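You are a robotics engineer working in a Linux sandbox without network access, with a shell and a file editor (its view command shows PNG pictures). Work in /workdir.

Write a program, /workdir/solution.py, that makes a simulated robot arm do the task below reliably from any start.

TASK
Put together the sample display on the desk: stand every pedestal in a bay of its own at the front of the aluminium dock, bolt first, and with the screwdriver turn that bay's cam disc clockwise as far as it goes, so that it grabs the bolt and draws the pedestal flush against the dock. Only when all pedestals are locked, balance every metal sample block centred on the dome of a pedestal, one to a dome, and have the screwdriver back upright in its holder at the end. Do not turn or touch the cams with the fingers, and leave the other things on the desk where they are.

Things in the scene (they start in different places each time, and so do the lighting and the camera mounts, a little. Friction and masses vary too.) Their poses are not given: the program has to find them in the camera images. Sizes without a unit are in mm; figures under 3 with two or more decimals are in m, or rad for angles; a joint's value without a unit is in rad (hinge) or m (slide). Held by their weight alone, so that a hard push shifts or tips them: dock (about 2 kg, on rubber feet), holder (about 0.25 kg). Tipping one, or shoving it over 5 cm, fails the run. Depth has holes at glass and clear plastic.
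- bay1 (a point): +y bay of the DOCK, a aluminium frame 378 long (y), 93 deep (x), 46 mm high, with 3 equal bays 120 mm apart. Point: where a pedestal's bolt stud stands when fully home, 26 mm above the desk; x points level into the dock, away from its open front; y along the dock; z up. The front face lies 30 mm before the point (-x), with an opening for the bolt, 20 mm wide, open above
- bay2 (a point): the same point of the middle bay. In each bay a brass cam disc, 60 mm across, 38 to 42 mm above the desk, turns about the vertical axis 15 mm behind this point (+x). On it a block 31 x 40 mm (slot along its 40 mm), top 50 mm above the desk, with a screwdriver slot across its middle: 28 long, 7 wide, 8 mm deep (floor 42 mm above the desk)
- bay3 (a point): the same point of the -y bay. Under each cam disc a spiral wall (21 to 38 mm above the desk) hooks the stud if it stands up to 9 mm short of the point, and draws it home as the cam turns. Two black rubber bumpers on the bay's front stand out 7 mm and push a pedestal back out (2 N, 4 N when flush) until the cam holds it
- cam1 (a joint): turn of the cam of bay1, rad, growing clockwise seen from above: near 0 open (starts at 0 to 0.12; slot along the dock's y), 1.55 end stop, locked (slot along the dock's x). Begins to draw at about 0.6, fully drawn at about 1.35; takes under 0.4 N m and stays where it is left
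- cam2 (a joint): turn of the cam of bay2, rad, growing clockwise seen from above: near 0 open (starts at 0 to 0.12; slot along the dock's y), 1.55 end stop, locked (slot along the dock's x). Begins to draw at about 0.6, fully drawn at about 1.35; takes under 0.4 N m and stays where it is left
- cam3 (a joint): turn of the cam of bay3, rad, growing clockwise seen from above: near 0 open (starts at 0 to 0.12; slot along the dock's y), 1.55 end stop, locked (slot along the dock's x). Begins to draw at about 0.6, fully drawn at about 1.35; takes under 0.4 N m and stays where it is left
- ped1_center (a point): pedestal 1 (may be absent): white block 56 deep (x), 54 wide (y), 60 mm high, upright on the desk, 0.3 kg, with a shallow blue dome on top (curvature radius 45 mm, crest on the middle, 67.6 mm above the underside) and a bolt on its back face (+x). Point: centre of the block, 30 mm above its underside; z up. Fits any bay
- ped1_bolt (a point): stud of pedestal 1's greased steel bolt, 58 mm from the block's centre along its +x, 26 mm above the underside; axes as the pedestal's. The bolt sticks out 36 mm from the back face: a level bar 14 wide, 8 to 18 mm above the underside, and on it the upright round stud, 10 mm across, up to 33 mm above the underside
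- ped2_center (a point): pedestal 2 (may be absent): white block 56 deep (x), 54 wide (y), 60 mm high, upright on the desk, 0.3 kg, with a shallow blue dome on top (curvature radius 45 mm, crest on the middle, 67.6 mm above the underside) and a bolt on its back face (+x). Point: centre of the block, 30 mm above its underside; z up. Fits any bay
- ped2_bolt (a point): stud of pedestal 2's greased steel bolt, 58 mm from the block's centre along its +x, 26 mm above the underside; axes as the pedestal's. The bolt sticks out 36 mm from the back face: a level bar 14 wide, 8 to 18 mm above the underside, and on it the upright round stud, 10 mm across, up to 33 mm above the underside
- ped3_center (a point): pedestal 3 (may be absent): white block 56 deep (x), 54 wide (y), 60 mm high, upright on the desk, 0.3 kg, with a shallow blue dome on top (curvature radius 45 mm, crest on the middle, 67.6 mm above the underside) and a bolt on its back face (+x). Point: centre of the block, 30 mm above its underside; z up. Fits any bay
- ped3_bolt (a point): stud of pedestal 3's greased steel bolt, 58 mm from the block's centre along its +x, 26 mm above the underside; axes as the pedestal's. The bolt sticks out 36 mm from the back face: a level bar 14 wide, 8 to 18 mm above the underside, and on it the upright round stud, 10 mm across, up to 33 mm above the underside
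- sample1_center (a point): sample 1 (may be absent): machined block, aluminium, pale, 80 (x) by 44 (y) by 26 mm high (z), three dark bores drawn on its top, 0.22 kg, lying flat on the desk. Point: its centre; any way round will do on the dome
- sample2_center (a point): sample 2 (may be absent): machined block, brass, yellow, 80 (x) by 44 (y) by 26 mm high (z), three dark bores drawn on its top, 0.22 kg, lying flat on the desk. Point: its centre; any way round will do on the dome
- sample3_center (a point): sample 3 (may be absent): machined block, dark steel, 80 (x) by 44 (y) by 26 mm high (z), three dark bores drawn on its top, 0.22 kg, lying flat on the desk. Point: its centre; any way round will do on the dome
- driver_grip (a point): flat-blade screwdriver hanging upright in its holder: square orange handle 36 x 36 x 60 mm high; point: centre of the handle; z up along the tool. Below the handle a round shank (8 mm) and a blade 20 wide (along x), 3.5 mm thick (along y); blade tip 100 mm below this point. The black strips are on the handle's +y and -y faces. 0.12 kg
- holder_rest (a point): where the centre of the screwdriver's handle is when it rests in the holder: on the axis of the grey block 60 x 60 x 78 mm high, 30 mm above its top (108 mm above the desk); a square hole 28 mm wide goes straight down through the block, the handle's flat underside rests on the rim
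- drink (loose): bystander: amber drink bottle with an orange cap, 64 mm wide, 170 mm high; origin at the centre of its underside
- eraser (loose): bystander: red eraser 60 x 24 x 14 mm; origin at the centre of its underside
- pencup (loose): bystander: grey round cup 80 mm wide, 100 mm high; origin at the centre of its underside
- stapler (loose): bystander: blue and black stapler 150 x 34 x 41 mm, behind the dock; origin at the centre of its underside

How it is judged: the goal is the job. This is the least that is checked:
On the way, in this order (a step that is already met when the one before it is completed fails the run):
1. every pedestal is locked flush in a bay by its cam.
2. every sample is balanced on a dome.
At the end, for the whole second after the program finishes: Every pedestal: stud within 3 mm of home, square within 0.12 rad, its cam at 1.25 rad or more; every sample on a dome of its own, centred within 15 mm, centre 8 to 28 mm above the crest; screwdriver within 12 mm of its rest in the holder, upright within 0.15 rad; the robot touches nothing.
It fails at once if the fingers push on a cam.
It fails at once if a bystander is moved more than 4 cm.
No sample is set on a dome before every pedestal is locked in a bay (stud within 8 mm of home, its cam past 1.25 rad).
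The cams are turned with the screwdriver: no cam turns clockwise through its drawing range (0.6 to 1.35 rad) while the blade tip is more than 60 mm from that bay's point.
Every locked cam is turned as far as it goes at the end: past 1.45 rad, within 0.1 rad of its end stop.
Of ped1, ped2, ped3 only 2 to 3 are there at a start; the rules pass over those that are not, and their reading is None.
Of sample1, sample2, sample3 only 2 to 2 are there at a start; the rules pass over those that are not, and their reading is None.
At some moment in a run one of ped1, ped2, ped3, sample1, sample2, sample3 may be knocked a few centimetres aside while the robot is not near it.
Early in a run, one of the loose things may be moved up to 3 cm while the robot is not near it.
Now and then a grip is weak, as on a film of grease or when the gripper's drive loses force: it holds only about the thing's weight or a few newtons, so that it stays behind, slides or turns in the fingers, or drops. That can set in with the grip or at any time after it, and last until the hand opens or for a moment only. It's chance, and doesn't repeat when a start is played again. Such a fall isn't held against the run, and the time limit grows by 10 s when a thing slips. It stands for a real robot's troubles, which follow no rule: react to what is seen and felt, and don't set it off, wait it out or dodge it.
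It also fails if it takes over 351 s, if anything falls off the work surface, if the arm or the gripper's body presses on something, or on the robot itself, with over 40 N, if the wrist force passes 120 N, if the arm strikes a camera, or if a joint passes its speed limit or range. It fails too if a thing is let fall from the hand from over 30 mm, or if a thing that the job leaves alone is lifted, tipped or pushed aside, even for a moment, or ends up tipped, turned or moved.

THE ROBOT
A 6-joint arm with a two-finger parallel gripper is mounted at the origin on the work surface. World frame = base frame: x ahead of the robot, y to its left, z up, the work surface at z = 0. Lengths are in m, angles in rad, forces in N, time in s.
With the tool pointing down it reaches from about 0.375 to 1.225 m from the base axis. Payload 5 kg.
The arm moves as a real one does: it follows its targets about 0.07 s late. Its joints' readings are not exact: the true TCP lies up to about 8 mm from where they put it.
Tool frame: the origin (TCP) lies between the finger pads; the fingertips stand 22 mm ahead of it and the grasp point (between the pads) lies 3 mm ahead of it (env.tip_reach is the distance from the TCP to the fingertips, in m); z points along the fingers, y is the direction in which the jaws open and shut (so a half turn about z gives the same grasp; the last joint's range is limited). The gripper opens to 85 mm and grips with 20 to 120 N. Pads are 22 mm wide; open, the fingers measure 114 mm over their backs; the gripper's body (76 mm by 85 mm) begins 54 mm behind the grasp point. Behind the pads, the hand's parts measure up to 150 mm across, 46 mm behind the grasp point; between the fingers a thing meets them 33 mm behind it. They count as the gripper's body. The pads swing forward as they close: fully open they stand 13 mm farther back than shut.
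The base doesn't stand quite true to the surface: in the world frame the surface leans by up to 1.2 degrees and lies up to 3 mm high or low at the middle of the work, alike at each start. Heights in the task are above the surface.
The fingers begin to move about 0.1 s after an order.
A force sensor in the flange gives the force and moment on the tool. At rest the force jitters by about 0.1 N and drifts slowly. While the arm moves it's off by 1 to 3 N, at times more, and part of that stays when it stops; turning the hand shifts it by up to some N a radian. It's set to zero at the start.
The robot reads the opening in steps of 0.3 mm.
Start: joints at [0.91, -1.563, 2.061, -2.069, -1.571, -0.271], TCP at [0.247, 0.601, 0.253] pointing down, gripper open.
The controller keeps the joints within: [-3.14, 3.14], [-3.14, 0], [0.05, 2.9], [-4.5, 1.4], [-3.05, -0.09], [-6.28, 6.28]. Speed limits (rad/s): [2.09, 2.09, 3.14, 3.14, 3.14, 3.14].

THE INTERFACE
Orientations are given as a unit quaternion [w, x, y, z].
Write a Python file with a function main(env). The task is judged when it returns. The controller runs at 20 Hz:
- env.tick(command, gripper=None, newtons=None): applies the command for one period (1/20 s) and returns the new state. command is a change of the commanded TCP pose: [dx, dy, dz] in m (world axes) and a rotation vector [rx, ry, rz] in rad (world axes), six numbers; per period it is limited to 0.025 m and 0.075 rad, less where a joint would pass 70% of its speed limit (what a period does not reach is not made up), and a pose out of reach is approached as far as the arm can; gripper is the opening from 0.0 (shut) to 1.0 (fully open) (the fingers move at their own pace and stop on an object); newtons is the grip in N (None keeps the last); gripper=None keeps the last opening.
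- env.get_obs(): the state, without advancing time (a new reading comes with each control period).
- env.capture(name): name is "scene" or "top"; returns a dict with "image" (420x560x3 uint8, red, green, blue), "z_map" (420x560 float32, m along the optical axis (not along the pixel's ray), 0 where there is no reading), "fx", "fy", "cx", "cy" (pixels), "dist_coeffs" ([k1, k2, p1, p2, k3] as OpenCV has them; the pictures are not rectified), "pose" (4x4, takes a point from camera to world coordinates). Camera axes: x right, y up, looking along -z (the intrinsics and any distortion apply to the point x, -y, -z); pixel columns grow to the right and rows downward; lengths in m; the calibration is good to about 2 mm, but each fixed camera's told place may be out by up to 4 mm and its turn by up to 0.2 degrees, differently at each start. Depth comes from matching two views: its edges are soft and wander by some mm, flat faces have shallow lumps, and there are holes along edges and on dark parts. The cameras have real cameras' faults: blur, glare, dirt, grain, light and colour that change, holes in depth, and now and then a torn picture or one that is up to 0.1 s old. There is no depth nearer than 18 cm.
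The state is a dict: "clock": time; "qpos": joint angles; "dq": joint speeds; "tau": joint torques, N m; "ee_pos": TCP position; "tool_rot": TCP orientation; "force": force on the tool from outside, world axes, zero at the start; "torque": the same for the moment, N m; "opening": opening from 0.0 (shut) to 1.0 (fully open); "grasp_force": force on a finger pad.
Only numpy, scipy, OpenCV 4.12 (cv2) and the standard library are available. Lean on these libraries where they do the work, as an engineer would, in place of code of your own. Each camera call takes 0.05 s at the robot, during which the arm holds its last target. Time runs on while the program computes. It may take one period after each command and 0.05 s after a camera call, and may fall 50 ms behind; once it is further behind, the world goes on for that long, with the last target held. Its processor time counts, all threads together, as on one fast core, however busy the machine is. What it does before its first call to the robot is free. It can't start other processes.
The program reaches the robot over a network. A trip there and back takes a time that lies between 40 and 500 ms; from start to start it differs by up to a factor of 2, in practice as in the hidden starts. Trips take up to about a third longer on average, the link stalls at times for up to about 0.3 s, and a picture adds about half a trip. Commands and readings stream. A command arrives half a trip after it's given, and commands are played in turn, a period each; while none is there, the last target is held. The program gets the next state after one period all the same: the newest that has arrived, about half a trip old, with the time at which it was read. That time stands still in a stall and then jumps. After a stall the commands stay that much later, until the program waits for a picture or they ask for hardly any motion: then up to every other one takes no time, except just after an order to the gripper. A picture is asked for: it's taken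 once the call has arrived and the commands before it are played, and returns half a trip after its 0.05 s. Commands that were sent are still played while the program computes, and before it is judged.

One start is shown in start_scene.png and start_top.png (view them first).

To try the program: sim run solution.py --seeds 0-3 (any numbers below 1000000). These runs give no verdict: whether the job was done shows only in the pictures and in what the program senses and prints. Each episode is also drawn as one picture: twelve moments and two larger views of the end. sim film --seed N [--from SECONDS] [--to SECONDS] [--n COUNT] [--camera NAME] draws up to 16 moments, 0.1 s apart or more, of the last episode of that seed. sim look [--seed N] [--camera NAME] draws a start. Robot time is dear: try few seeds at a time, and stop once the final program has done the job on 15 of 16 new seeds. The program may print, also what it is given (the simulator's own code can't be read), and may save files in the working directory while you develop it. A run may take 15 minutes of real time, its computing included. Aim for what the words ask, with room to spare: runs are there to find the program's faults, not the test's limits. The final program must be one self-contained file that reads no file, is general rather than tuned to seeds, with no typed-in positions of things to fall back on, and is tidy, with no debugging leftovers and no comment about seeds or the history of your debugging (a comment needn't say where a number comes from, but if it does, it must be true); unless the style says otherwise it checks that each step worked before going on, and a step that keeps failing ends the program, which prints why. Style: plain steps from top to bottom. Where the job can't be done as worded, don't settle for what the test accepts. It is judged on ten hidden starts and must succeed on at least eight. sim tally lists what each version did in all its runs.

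View /workdir/start_scene.png

View /workdir/start_top.png

```bash
cd /workdir; ls -la; sim --help; sim run --help; sim look --help; sim film --help; nproc; python3 -V
```

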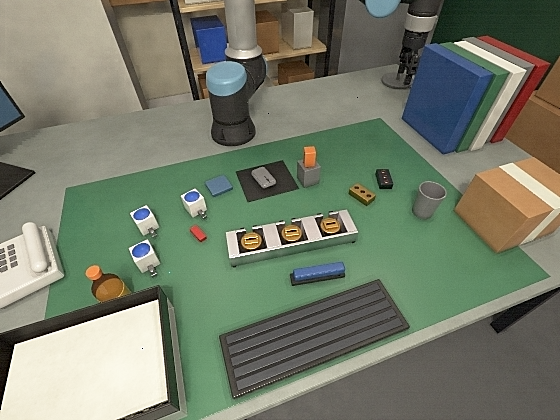

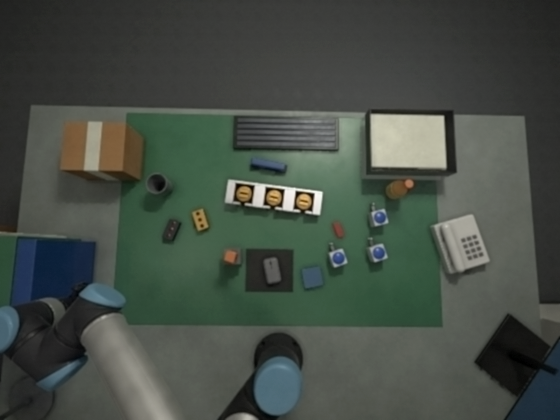

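```text
total 612
drwxr-xr-x  3 agent agent   4096 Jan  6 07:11 .
drwxr-xr-x 23 root  root    4096 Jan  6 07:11 ..
drwxr-xr-x  2 agent agent   4096 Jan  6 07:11 pics
-rw-r--r--  1 agent agent 381609 Jan  1  1970 start_scene.png
-rw-r--r--  1 agent agent 225363 Jan  1  1970 start_top.png
usage: sim [-h] {run,look,film,tally} ...

positional arguments:
  {run,look,film,tally}

options:
  -h, --help            show this help message and exit
usage: sim run [-h] [--seeds SEEDS] [--film] program

positional arguments:
  program

options:
  -h, --help     show this help message and exit
  --seeds SEEDS
  --film
usage: sim look [-h] [--seed SEED] [--camera CAMERA]

options:
  -h, --help       show this help message and exit
  --seed SEED
  --camera CAMERA
usage: sim film [-h] [--seed SEED] [--from START] [--to STOP] [--n N]
                [--camera CAMERA]

options:
  -h, --help       show this help message and exit
  --seed SEED
  --from START
  --to STOP
  --n N
  --camera CAMERA
4
Python 3.13.15
```

```bash
cd /workdir; mkdir -p data; cat > cap.py <<'E'
import numpy as np, pickle, time, os, glob
def main(env):
    print([a for a in dir(env) if not a.startswith('_')], env.tip_reach)
    o=env.get_obs(); print(o)
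    D={'scene':[],'top':[]}
    for i in range(6):
        for n in D:
            D[n].append(env.capture(n)); print(env.get_obs()['clock'],end=' ')
    for n in D: print({k:v for k,v in D[n][0].items() if k not in('image','z_map')})
    pickle.dump(D,open('/workdir/data/cap_%d.pkl'%time.time_ns(),'wb'))
E
time sim run cap.py --seeds 0-5; ls data pics
```

```text
seed 0: ran (4.16 s)
  peaks (forces smoothed over 0.04 s; joint_speed as a share of its limit): {'wrist_N': 0.03, 'joint_speed': 0.0}
  printed:
    ['MotionError', 'capture', 'get_obs', 'tick', 'tip_reach'] 0.022
    {'clock': 0.0, 'qpos': array([ 0.90998829, -1.56330628,  2.06122209, -2.06879578, -1.57079888,
           -0.27103026]), 'dq': array([ 0.00096615, -0.00022019, -0.00133592, -0.000124  , -0.00095388,
           -0.00019205]), 'tau': array([ 5.15710166e-01, -4.28053007e+01, -4.13379776e+01, -4.11759428e+00,
            1.45889281e-02,  2.31858180e-03]), 'ee_pos': array([0.24701238, 0.60124112, 0.25333585]), 'tool_rot': array([-1.19226390e-05,  8.30657229e-01,  5.56784129e-01,  4.01100502e-05]), 'force': array([0., 0., 0.]), 'torque': array([-6.45475072e-05, -9.08204048e-04,  5.49382074e-04]), 'grasp_force': 0.0, 'opening': 0.9985128805620607}
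    0.1833 0.4167 0.6667 0.9083 1.1417 1.3833 1.6167 1.8667 2.0917 2.3333 2.5583 2.8 {'fx': 305.08333333333337, 'fy': 305.08333333333337, 'cx': 279.7916666666667, 'cy': 209.79166666666666, 'dist_coeffs': array([0., 0., 0., 0., 0.]), 'pose': array([[ 0.34384852, -0.71922463,  0.60372521,  1.09260497],
           [ 0.93892325,  0.25386348, -0.23232837, -0.19788757],
           [ 0.0138325 ,  0.6467374 ,  0.76258731,  0.75800451],
           [ 0.        ,  0.        ,  0.        ,  1.        ]])}
    {'fx': 305.9816666666667, 'fy': 305.795, 'cx': 280.67833333333334, 'cy': 213.79333333333335, 'dist_coeffs': array([0., 0., 0., 0., 0.]), 'pose': array([[-0.00588985,  0.9898199 , -0.14220363,  0.40620396],
           [-0.99996639, -0.00664086, -0.00480723, -0.01199443],
           [-0.00570264,  0.14217053,  0.98982575,  1.21848079],
           [ 0.        ,  0.        ,  0.        ,  1.        ]])}
seed 1: ran (3.93 s, 0.17 s of it while the program computed)
  peaks (forces smoothed over 0.04 s; joint_speed as a share of its limit): {'wrist_N': 0.03, 'joint_speed': 0.0}
  printed:
    ['MotionError', 'capture', 'get_obs', 'tick', 'tip_reach'] 0.022
    {'clock': 0.0, 'qpos': array([ 0.91000238, -1.56329337,  2.06120244, -2.0688098 , -1.5707949 ,
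           -0.27099301]), 'dq': array([ 0.0001246 ,  0.00037304, -0.00115644,  0.00033183,  0.00138788,
            0.00086979]), 'tau': array([ 5.16991224e-01, -4.28130472e+01, -4.13350538e+01, -4.11671698e+00,
            2.11169178e-02,  5.45682506e-03]), 'ee_pos': array([0.24701247, 0.60125734, 0.25334166]), 'tool_rot': array([-1.70721990e-05,  8.30663680e-01,  5.56774504e-01,  4.93375746e-05]), 'force': array([0., 0., 0.]), 'torque': array([0.0105266 , 0.00701733, 0.00396654]), 'grasp_force': 0.0, 'opening': 0.9985128805620607}
    0.3167 0.5083 0.7167 0.9167 1.125 1.325 1.5667 1.7583 1.9667 2.175 2.3833 2.5833 {'fx': 305.08333333333337, 'fy': 305.08333333333337, 'cx': 279.7916666666667, 'cy': 209.79166666666666, 'dist_coeffs': array([0., 0., 0., 0., 0.]), 'pose': array([[ 0.38620834, -0.6850388 ,  0.61770945,  1.09487412],
           [ 0.9222472 ,  0.27412847, -0.27260537, -0.2196041 ],
           [ 0.01741351,  0.67496327,  0.73764582,  0.72139658],
           [ 0.        ,  0.        ,  0.        ,  1.        ]])}
    {'fx': 305.9816666666667, 'fy': 305.795, 'cx': 280.67833333333334, 'cy': 213.79333333333335, 'dist_coeffs': array([0., 0., 0., 0., 0.]), 'pose': array([[-0.0200088 ,  0.98833372, -0.15098378,  0.39096043],
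           [-0.99974796, -0.02131619, -0.0070455 , -0.00235106],
           [-0.0101817 ,  0.15080476,  0.98851113,  1.24106186],
           [ 0.        ,  0.        ,  0.        ,  1.        ]])}
seed 2: ran (4.62 s, 0.34 s of it while the program computed)
  peaks (forces smoothed over 0.04 s; joint_speed as a share of its limit): {'wrist_N': 0.03, 'joint_speed': 0.0}
  printed:
    ['MotionError', 'capture', 'get_obs', 'tick', 'tip_reach'] 0.022
    {'clock': 0.0, 'qpos': array([ 0.91002133, -1.56329289,  2.0612115 , -2.06879709, -1.57081023,
           -0.2709817 ]), 'dq': array([-2.71559535e-05, -3.86757499e-04,  6.56632234e-04,  8.21559782e-04,
            7.98216710e-04, -1.08687544e-03]), 'tau': array([ 5.15731388e-01, -4.28182546e+01, -4.13382085e+01, -4.11771205e+00,
            1.51249637e-02, -4.29977366e-03]), 'ee_pos': array([0.24699924, 0.60125298, 0.2533342 ]), 'tool_rot': array([-6.30391408e-06,  8.30661548e-01,  5.56777685e-01,  4.11827612e-05]), 'force': array([0., 0., 0.]), 'torque': array([-0.0001616 ,  0.00152929,  0.00115322]), 'grasp_force': 0.0, 'opening': 0.9985128805620607}
    0.5167 0.7667 1.0333 1.2667 1.5333 1.775 2.0083 2.2583 2.5 2.75 3.0083 3.25 {'fx': 305.08333333333337, 'fy': 305.08333333333337, 'cx': 279.7916666666667, 'cy': 209.79166666666666, 'dist_coeffs': array([0., 0., 0., 0., 0.]), 'pose': array([[ 0.33133247, -0.71517794,  0.61541799,  1.11266745],
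           [ 0.9435003 ,  0.25466729, -0.21201827, -0.19324861],
           [-0.00509604,  0.6508956 ,  0.75915015,  0.74597879],
           [ 0.        ,  0.        ,  0.        ,  1.        ]])}
    {'fx': 305.9816666666667, 'fy': 305.795, 'cx': 280.67833333333334, 'cy': 213.79333333333335, 'dist_coeffs': array([0., 0., 0., 0., 0.]), 'pose': array([[ 0.01459996,  0.98922682, -0.14566106,  0.40060678],
           [-0.99969789,  0.01732215,  0.0174376 ,  0.01553615],
           [ 0.0197729 ,  0.14536246,  0.98918087,  1.24436481],
           [ 0.        ,  0.        ,  0.        ,  1.        ]])}
seed 3: ran (4.08 s, 0.33 s of it while the program computed)
  peaks (forces smoothed over 0.04 s; joint_speed as a share of its limit): {'wrist_N': 0.03, 'joint_speed': 0.0}
  printed:
    ['MotionError', 'capture', 'get_obs', 'tick', 'tip_reach'] 0.022
    {'clock': 0.0, 'qpos': array([ 0.91000767, -1.56329543,  2.06119743, -2.06879869, -1.57077595,
           -0.27100043]), 'dq': array([-2.27568498e-04,  7.66555149e-04,  1.59366027e-05,  1.06380547e-03,
           -1.79576144e-04, -8.01093726e-04]), 'tau': array([ 5.10787023e-01, -4.28270034e+01, -4.13395393e+01, -4.11108444e+00,
            1.79126406e-02, -8.91581489e-04]), 'ee_pos': array([0.24700502, 0.60126144, 0.25334472]), 'tool_rot': array([-2.54362259e-05,  8.30660138e-01,  5.56779788e-01,  4.44401927e-05]), 'force': array([0., 0., 0.]), 'torque': array([-0.00828701,  0.00129797,  0.0063174 ]), 'grasp_force': 0.0, 'opening': 0.9985128805620607}
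    0.4833 0.6833 0.8833 1.0917 1.3 1.4917 1.7083 1.9 2.1083 2.3083 2.5167 2.7167 {'fx': 305.08333333333337, 'fy': 305.08333333333337, 'cx': 279.7916666666667, 'cy': 209.79166666666666, 'dist_coeffs': array([0., 0., 0., 0., 0.]), 'pose': array([[ 0.34631323, -0.71146093,  0.61146586,  1.1112306 ],
           [ 0.93810052,  0.25855055, -0.23047567, -0.20914921],
           [ 0.0058796 ,  0.65343321,  0.75696134,  0.74697307],
           [ 0.        ,  0.        ,  0.        ,  1.        ]])}
    {'fx': 305.9816666666667, 'fy': 305.795, 'cx': 280.67833333333334, 'cy': 213.79333333333335, 'dist_coeffs': array([0., 0., 0., 0., 0.]), 'pose': array([[ 0.02334693,  0.99293157, -0.11636934,  0.41385682],
           [-0.99959497,  0.02129039, -0.01888443, -0.00139685],
           [-0.0162734 ,  0.1167631 ,  0.99302646,  1.24569038],
           [ 0.        ,  0.        ,  0.        ,  1.        ]])}
seed 4: ran (3.68 s, 0.07 s of it while the program computed)
  peaks (forces smoothed over 0.04 s; joint_speed as a share of its limit): {'wrist_N': 0.03, 'joint_speed': 0.0}
  printed:
    ['MotionError', 'capture', 'get_obs', 'tick', 'tip_reach'] 0.022
    {'clock': 0.0, 'qpos': array([ 0.91000569, -1.56329278,  2.06120752, -2.0687874 , -1.57079197,
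           -0.27100139]), 'dq': array([ 2.24600878e-04,  4.46691208e-04, -4.63386588e-04, -1.60723440e-04,
           -5.00849067e-04,  9.74294854e-05]), 'tau': array([ 5.14701145e-01, -4.28228381e+01, -4.13395658e+01, -4.11536937e+00,
            9.84182925e-03, -3.27712124e-03]), 'ee_pos': array([0.24700451, 0.60125177, 0.25333544]), 'tool_rot': array([-1.40576122e-05,  8.30660422e-01,  5.56779365e-01,  3.55485659e-05]), 'force': array([0., 0., 0.]), 'torque': array([ 0.00147005, -0.00274948,  0.01286624]), 'grasp_force': 0.0, 'opening': 0.9985128805620607}
    0.15 0.3417 0.5333 0.7417 0.9167 1.125 1.3 1.4917 1.6833 1.875 2.075 2.2583 {'fx': 305.08333333333337, 'fy': 305.08333333333337, 'cx': 279.7916666666667, 'cy': 209.79166666666666, 'dist_coeffs': array([0., 0., 0., 0., 0.]), 'pose': array([[ 0.34295619, -0.69365526,  0.633422  ,  1.10903416],
           [ 0.93934447,  0.25066009, -0.23409718, -0.18344485],
           [ 0.00360913,  0.67528653,  0.73754666,  0.74507859],
           [ 0.        ,  0.        ,  0.        ,  1.        ]])}
    {'fx': 305.9816666666667, 'fy': 305.795, 'cx': 280.67833333333334, 'cy': 213.79333333333335, 'dist_coeffs': array([0., 0., 0., 0., 0.]), 'pose': array([[ 0.01341617,  0.98807674, -0.15337652,  0.39156701],
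           [-0.99968151,  0.00997537, -0.02318129, -0.01519607],
           [-0.02137491,  0.15363867,  0.98789588,  1.24523187],
           [ 0.        ,  0.        ,  0.        ,  1.        ]])}
seed 5: ran (3.75 s)
  peaks (forces smoothed over 0.04 s; joint_speed as a share of its limit): {'wrist_N': 0.03, 'joint_speed': 0.0}
  printed:
    ['MotionError', 'capture', 'get_obs', 'tick', 'tip_reach'] 0.022
    {'clock': 0.0, 'qpos': array([ 0.91000873, -1.56330772,  2.06120386, -2.06882017, -1.57078929,
           -0.27101909]), 'dq': array([ 0.00068828,  0.00144286, -0.00071054, -0.00070368,  0.0004359 ,
           -0.00021118]), 'tau': array([ 5.15285480e-01, -4.28336653e+01, -4.13454828e+01, -4.11264656e+00,
            8.25629166e-03,  2.70588590e-03]), 'ee_pos': array([0.24700806, 0.6012606 , 0.253351  ]), 'tool_rot': array([-2.33954725e-05,  8.30654648e-01,  5.56787978e-01,  5.95154092e-05]), 'force': array([0., 0., 0.]), 'torque': array([-0.01238235, -0.00435501, -0.00105639]), 'grasp_force': 0.0, 'opening': 0.9985128805620607}
    0.15 0.3417 0.5583 0.7667 0.9667 1.1667 1.3667 1.5833 1.7833 1.9833 2.2 2.4 {'fx': 305.08333333333337, 'fy': 305.08333333333337, 'cx': 279.7916666666667, 'cy': 209.79166666666666, 'dist_coeffs': array([0., 0., 0., 0., 0.]), 'pose': array([[ 0.35168022, -0.71323611,  0.60631286,  1.09810656],
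           [ 0.93580054,  0.25093134, -0.24761021, -0.21125406],
           [ 0.02446165,  0.65446751,  0.75569432,  0.74465768],
           [ 0.        ,  0.        ,  0.        ,  1.        ]])}
    {'fx': 305.9816666666667, 'fy': 305.795, 'cx': 280.67833333333334, 'cy': 213.79333333333335, 'dist_coeffs': array([0., 0., 0., 0., 0.]), 'pose': array([[-0.01491019,  0.99042408, -0.13725098,  0.39995516],
           [-0.99984731, -0.01351737,  0.01107452,  0.01021074],
           [ 0.0091132 ,  0.13739514,  0.99047439,  1.23259017],
           [ 0.        ,  0.        ,  0.        ,  1.        ]])}
6 run
data:
cap_1799219608936637595.pkl
cap_1799219608988108364.pkl
cap_1799219609650256667.pkl
cap_1799219609808742537.pkl
cap_1799219641886651032.pkl
cap_1799219642135851686.pkl

pics:

real	1m47.429s
user	0m0.044s
sys	0m0.008s
```

```bash
cd /workdir; cat > view.py <<'E'
import numpy as np,pickle,glob,cv2
fs=sorted(glob.glob('data/cap_*.pkl'))
for k,f in enumerate(fs):
    D=pickle.load(open(f,'rb')); print(k,D['top'][0]['pose'][:3,3])
    s=D['scene'][0]; t=D['top'][0]
    a=cv2.resize(s['image'][110:330,70:470,::-1],None,fx=3.5,fy=3.5,interpolation=cv2.INTER_CUBIC)
    b=cv2.resize(t['image'][130:330,120:440,::-1],(1400,875),interpolation=cv2.INTER_CUBIC)
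    cv2.imwrite(f'pics/v{k}.png',np.vstack([a,b]))
E
python3 view.py; python3 -c "import matplotlib"
```

View /workdir/pics/v0.png

View /workdir/pics/v1.png

```text
0 [ 0.39096043 -0.00235106  1.24106186]
1 [ 0.41385682 -0.00139685  1.24569038]
2 [ 0.40620396 -0.01199443  1.21848079]
3 [0.40060678 0.01553615 1.24436481]
4 [ 0.39156701 -0.01519607  1.24523187]
5 [0.39995516 0.01021074 1.23259017]
Traceback (most recent call last):
  File "<string>", line 1, in <module>
    import matplotlib
ModuleNotFoundError: No module named 'matplotlib'
```

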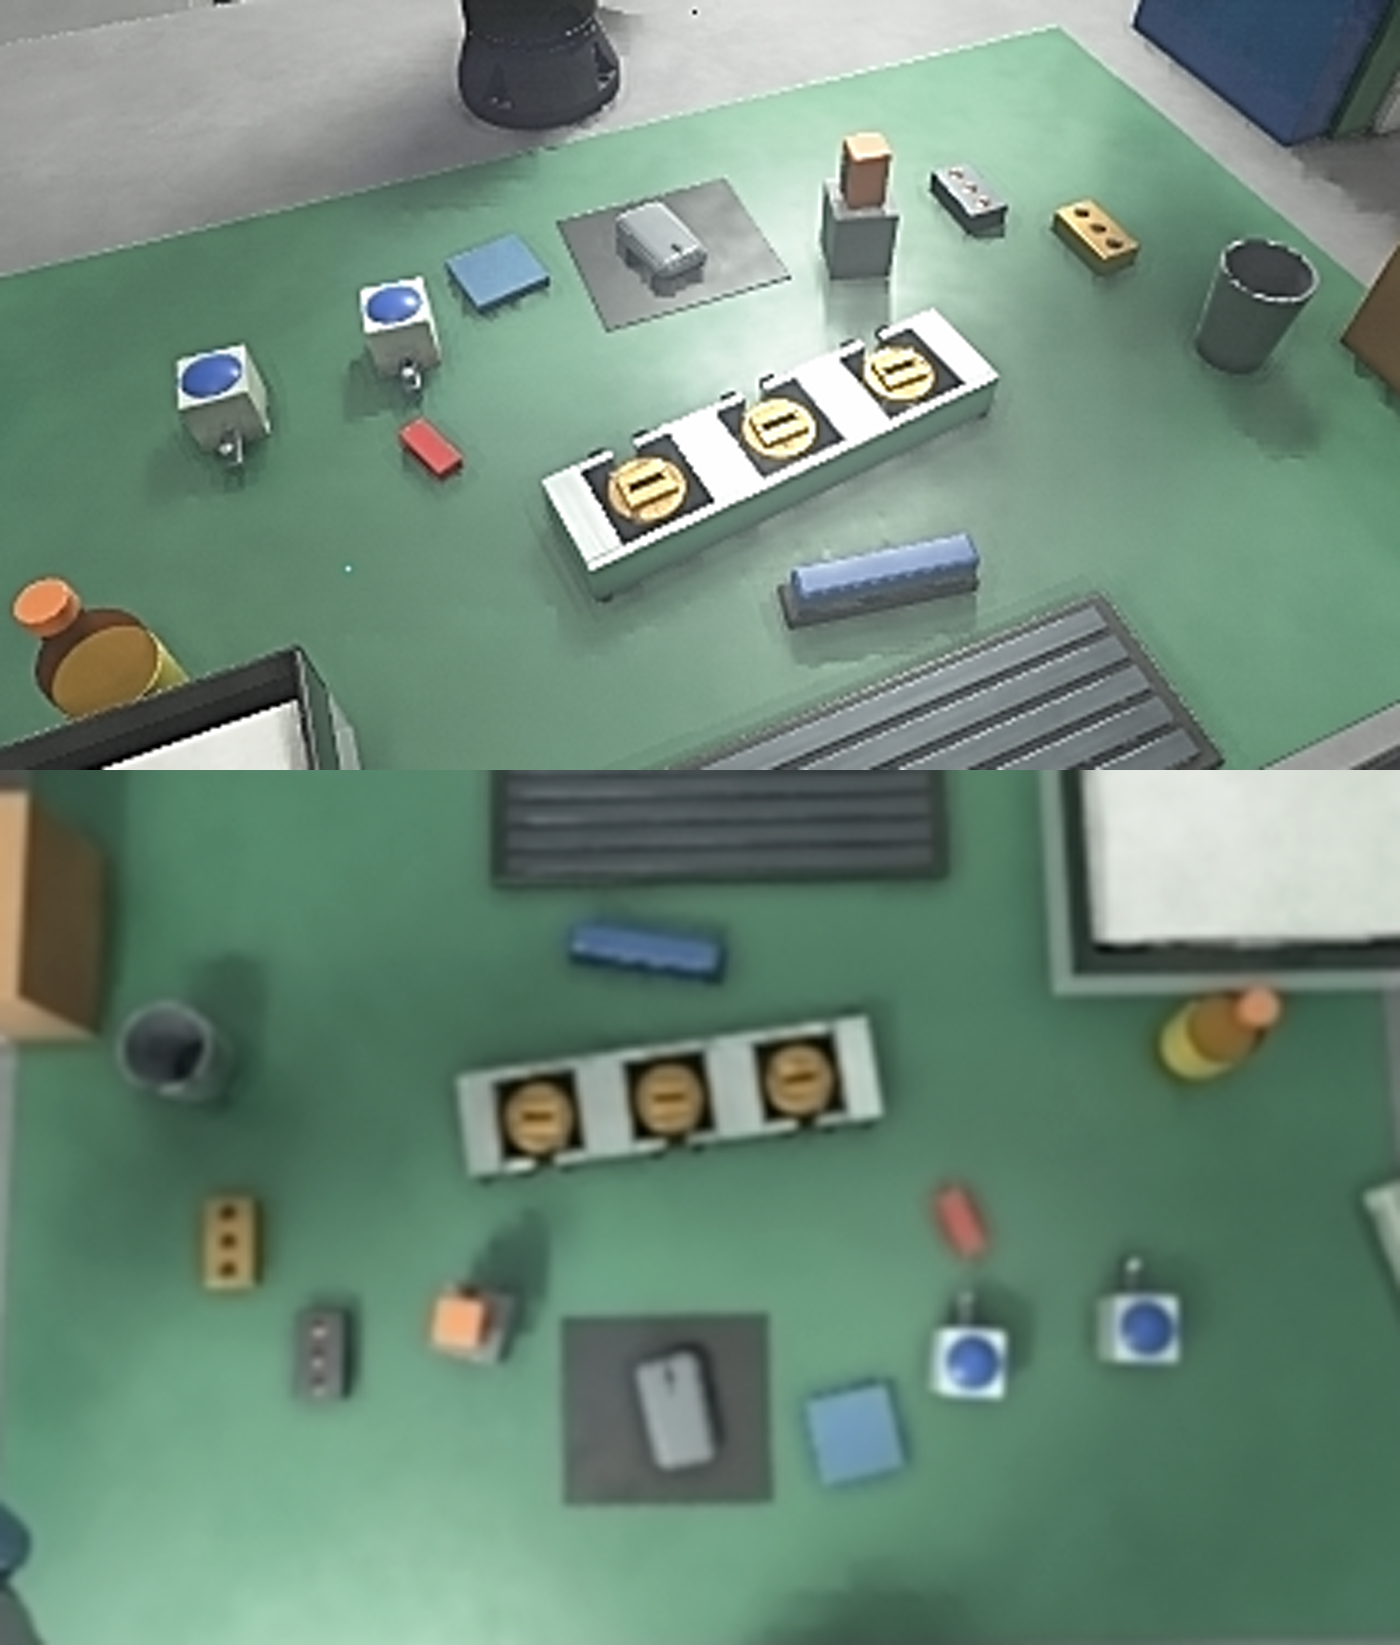

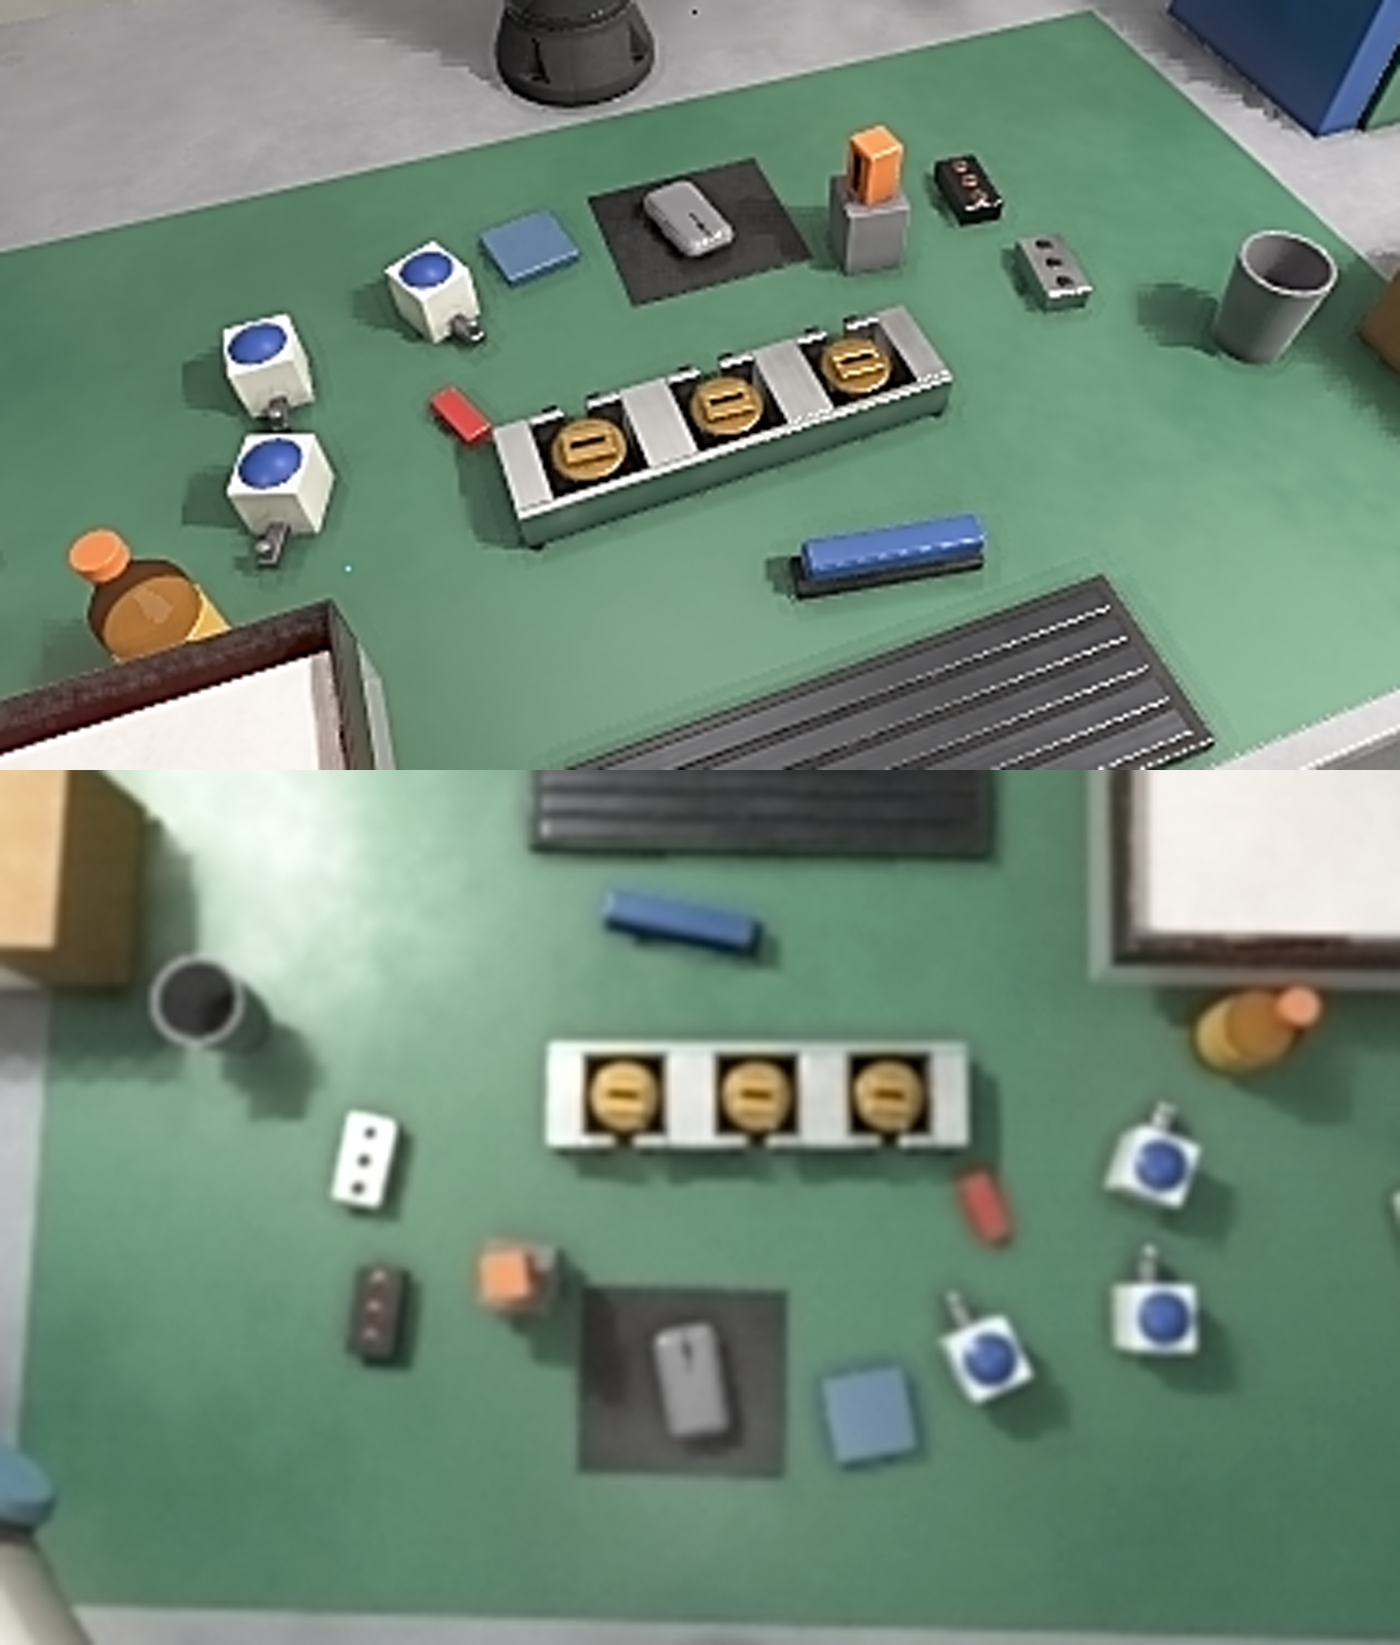

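```bash
cd /workdir; cat > view2.py <<'E'
import numpy as np,pickle,glob,cv2
fs=sorted(glob.glob('data/cap_*.pkl'))
rows=[]
def cloud(c,z):
    v,u=np.mgrid[:420,:560]
    P=np.stack([(u-c['cx'])/c['fx']*z,-(v-c['cy'])/c['fy']*z,-z],-1)
    return P@c['pose'][:3,:3].T+c['pose'][:3,3]
for k,f in enumerate(fs):
    D=pickle.load(open(f,'rb'))
    s=D['scene'][0]; t=D['top'][0]
    a=cv2.resize(s['image'][110:330,70:470,::-1],None,fx=2,fy=2,interpolation=cv2.INTER_CUBIC)
    b=cv2.resize(t['image'][140:316,120:440,::-1],(800,440),interpolation=cv2.INTER_CUBIC)
    rows.append(np.hstack([a,b]))
    out=[]
    for n in D:
        Z=np.array([c['z_map'] for c in D[n]]); Z[Z==0]=np.nan
        z=np.nanmedian(Z,0); P=cloud(D[n][0],z)
        im=D[n][0]['image'].astype(int)
        g=(im[...,1]>im[...,0]+15)&(im[...,1]>im[...,2]+8)&(abs(P[...,2])<.025)
        A=np.c_[P[g][:,:2]-[.55,0],np.ones(g.sum())]; w=np.ones(g.sum(),bool)
        for i in range(4):
            co=np.linalg.lstsq(A[w],P[g][w,2],rcond=None)[0]; r=A@co-P[g][:,2]; w=abs(r)<2.5*r[w].std()
        print(k,n,co.round(4),r[w].std().round(4),np.nanmedian(np.nanstd(Z,0)[g]).round(4))
        h=P[...,2]-(P[...,:2]-[.55,0])@co[:2]-co[2]
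        c=cv2.applyColorMap(np.clip((np.nan_to_num(h)+.01)/.09*255,0,255).astype('u1'),cv2.COLORMAP_TURBO); c[np.isnan(h)]=0
        out.append(cv2.resize(c[110:330,70:470],None,fx=3.5,fy=3.5,interpolation=0) if n=='scene' else cv2.resize(c[130:330,120:440],(1400,875),interpolation=0))
    cv2.imwrite(f'pics/d{k}.png',np.vstack(out))
cv2.imwrite('pics/all.png',np.vstack(rows[2:]))
E
python3 view2.py 2>/dev/null
```

View /workdir/pics/all.png

View /workdir/pics/d1.png

```text
0 scene [0.0101 0.0098 0.0001] 0.0011 0.002
0 top [ 0.008   0.0115 -0.0021] 0.002 0.0034
1 scene [ 0.0103  0.0065 -0.0016] 0.0012 0.0021
1 top [ 0.0092  0.0056 -0.0017] 0.002 0.0034
2 scene [0.006  0.0101 0.0058] 0.0011 0.0021
2 top [0.0098 0.0088 0.0009] 0.0019 0.0033
3 scene [ 0.01    0.0115 -0.0017] 0.0012 0.0021
3 top [0.0118 0.0078 0.0038] 0.002 0.0034
4 scene [ 0.0077  0.0089 -0.0002] 0.0011 0.0021
4 top [0.0078 0.0069 0.0018] 0.002 0.0034
5 scene [0.0076 0.0066 0.0011] 0.0011 0.0021
5 top [0.0097 0.0085 0.0011] 0.0019 0.0034
```

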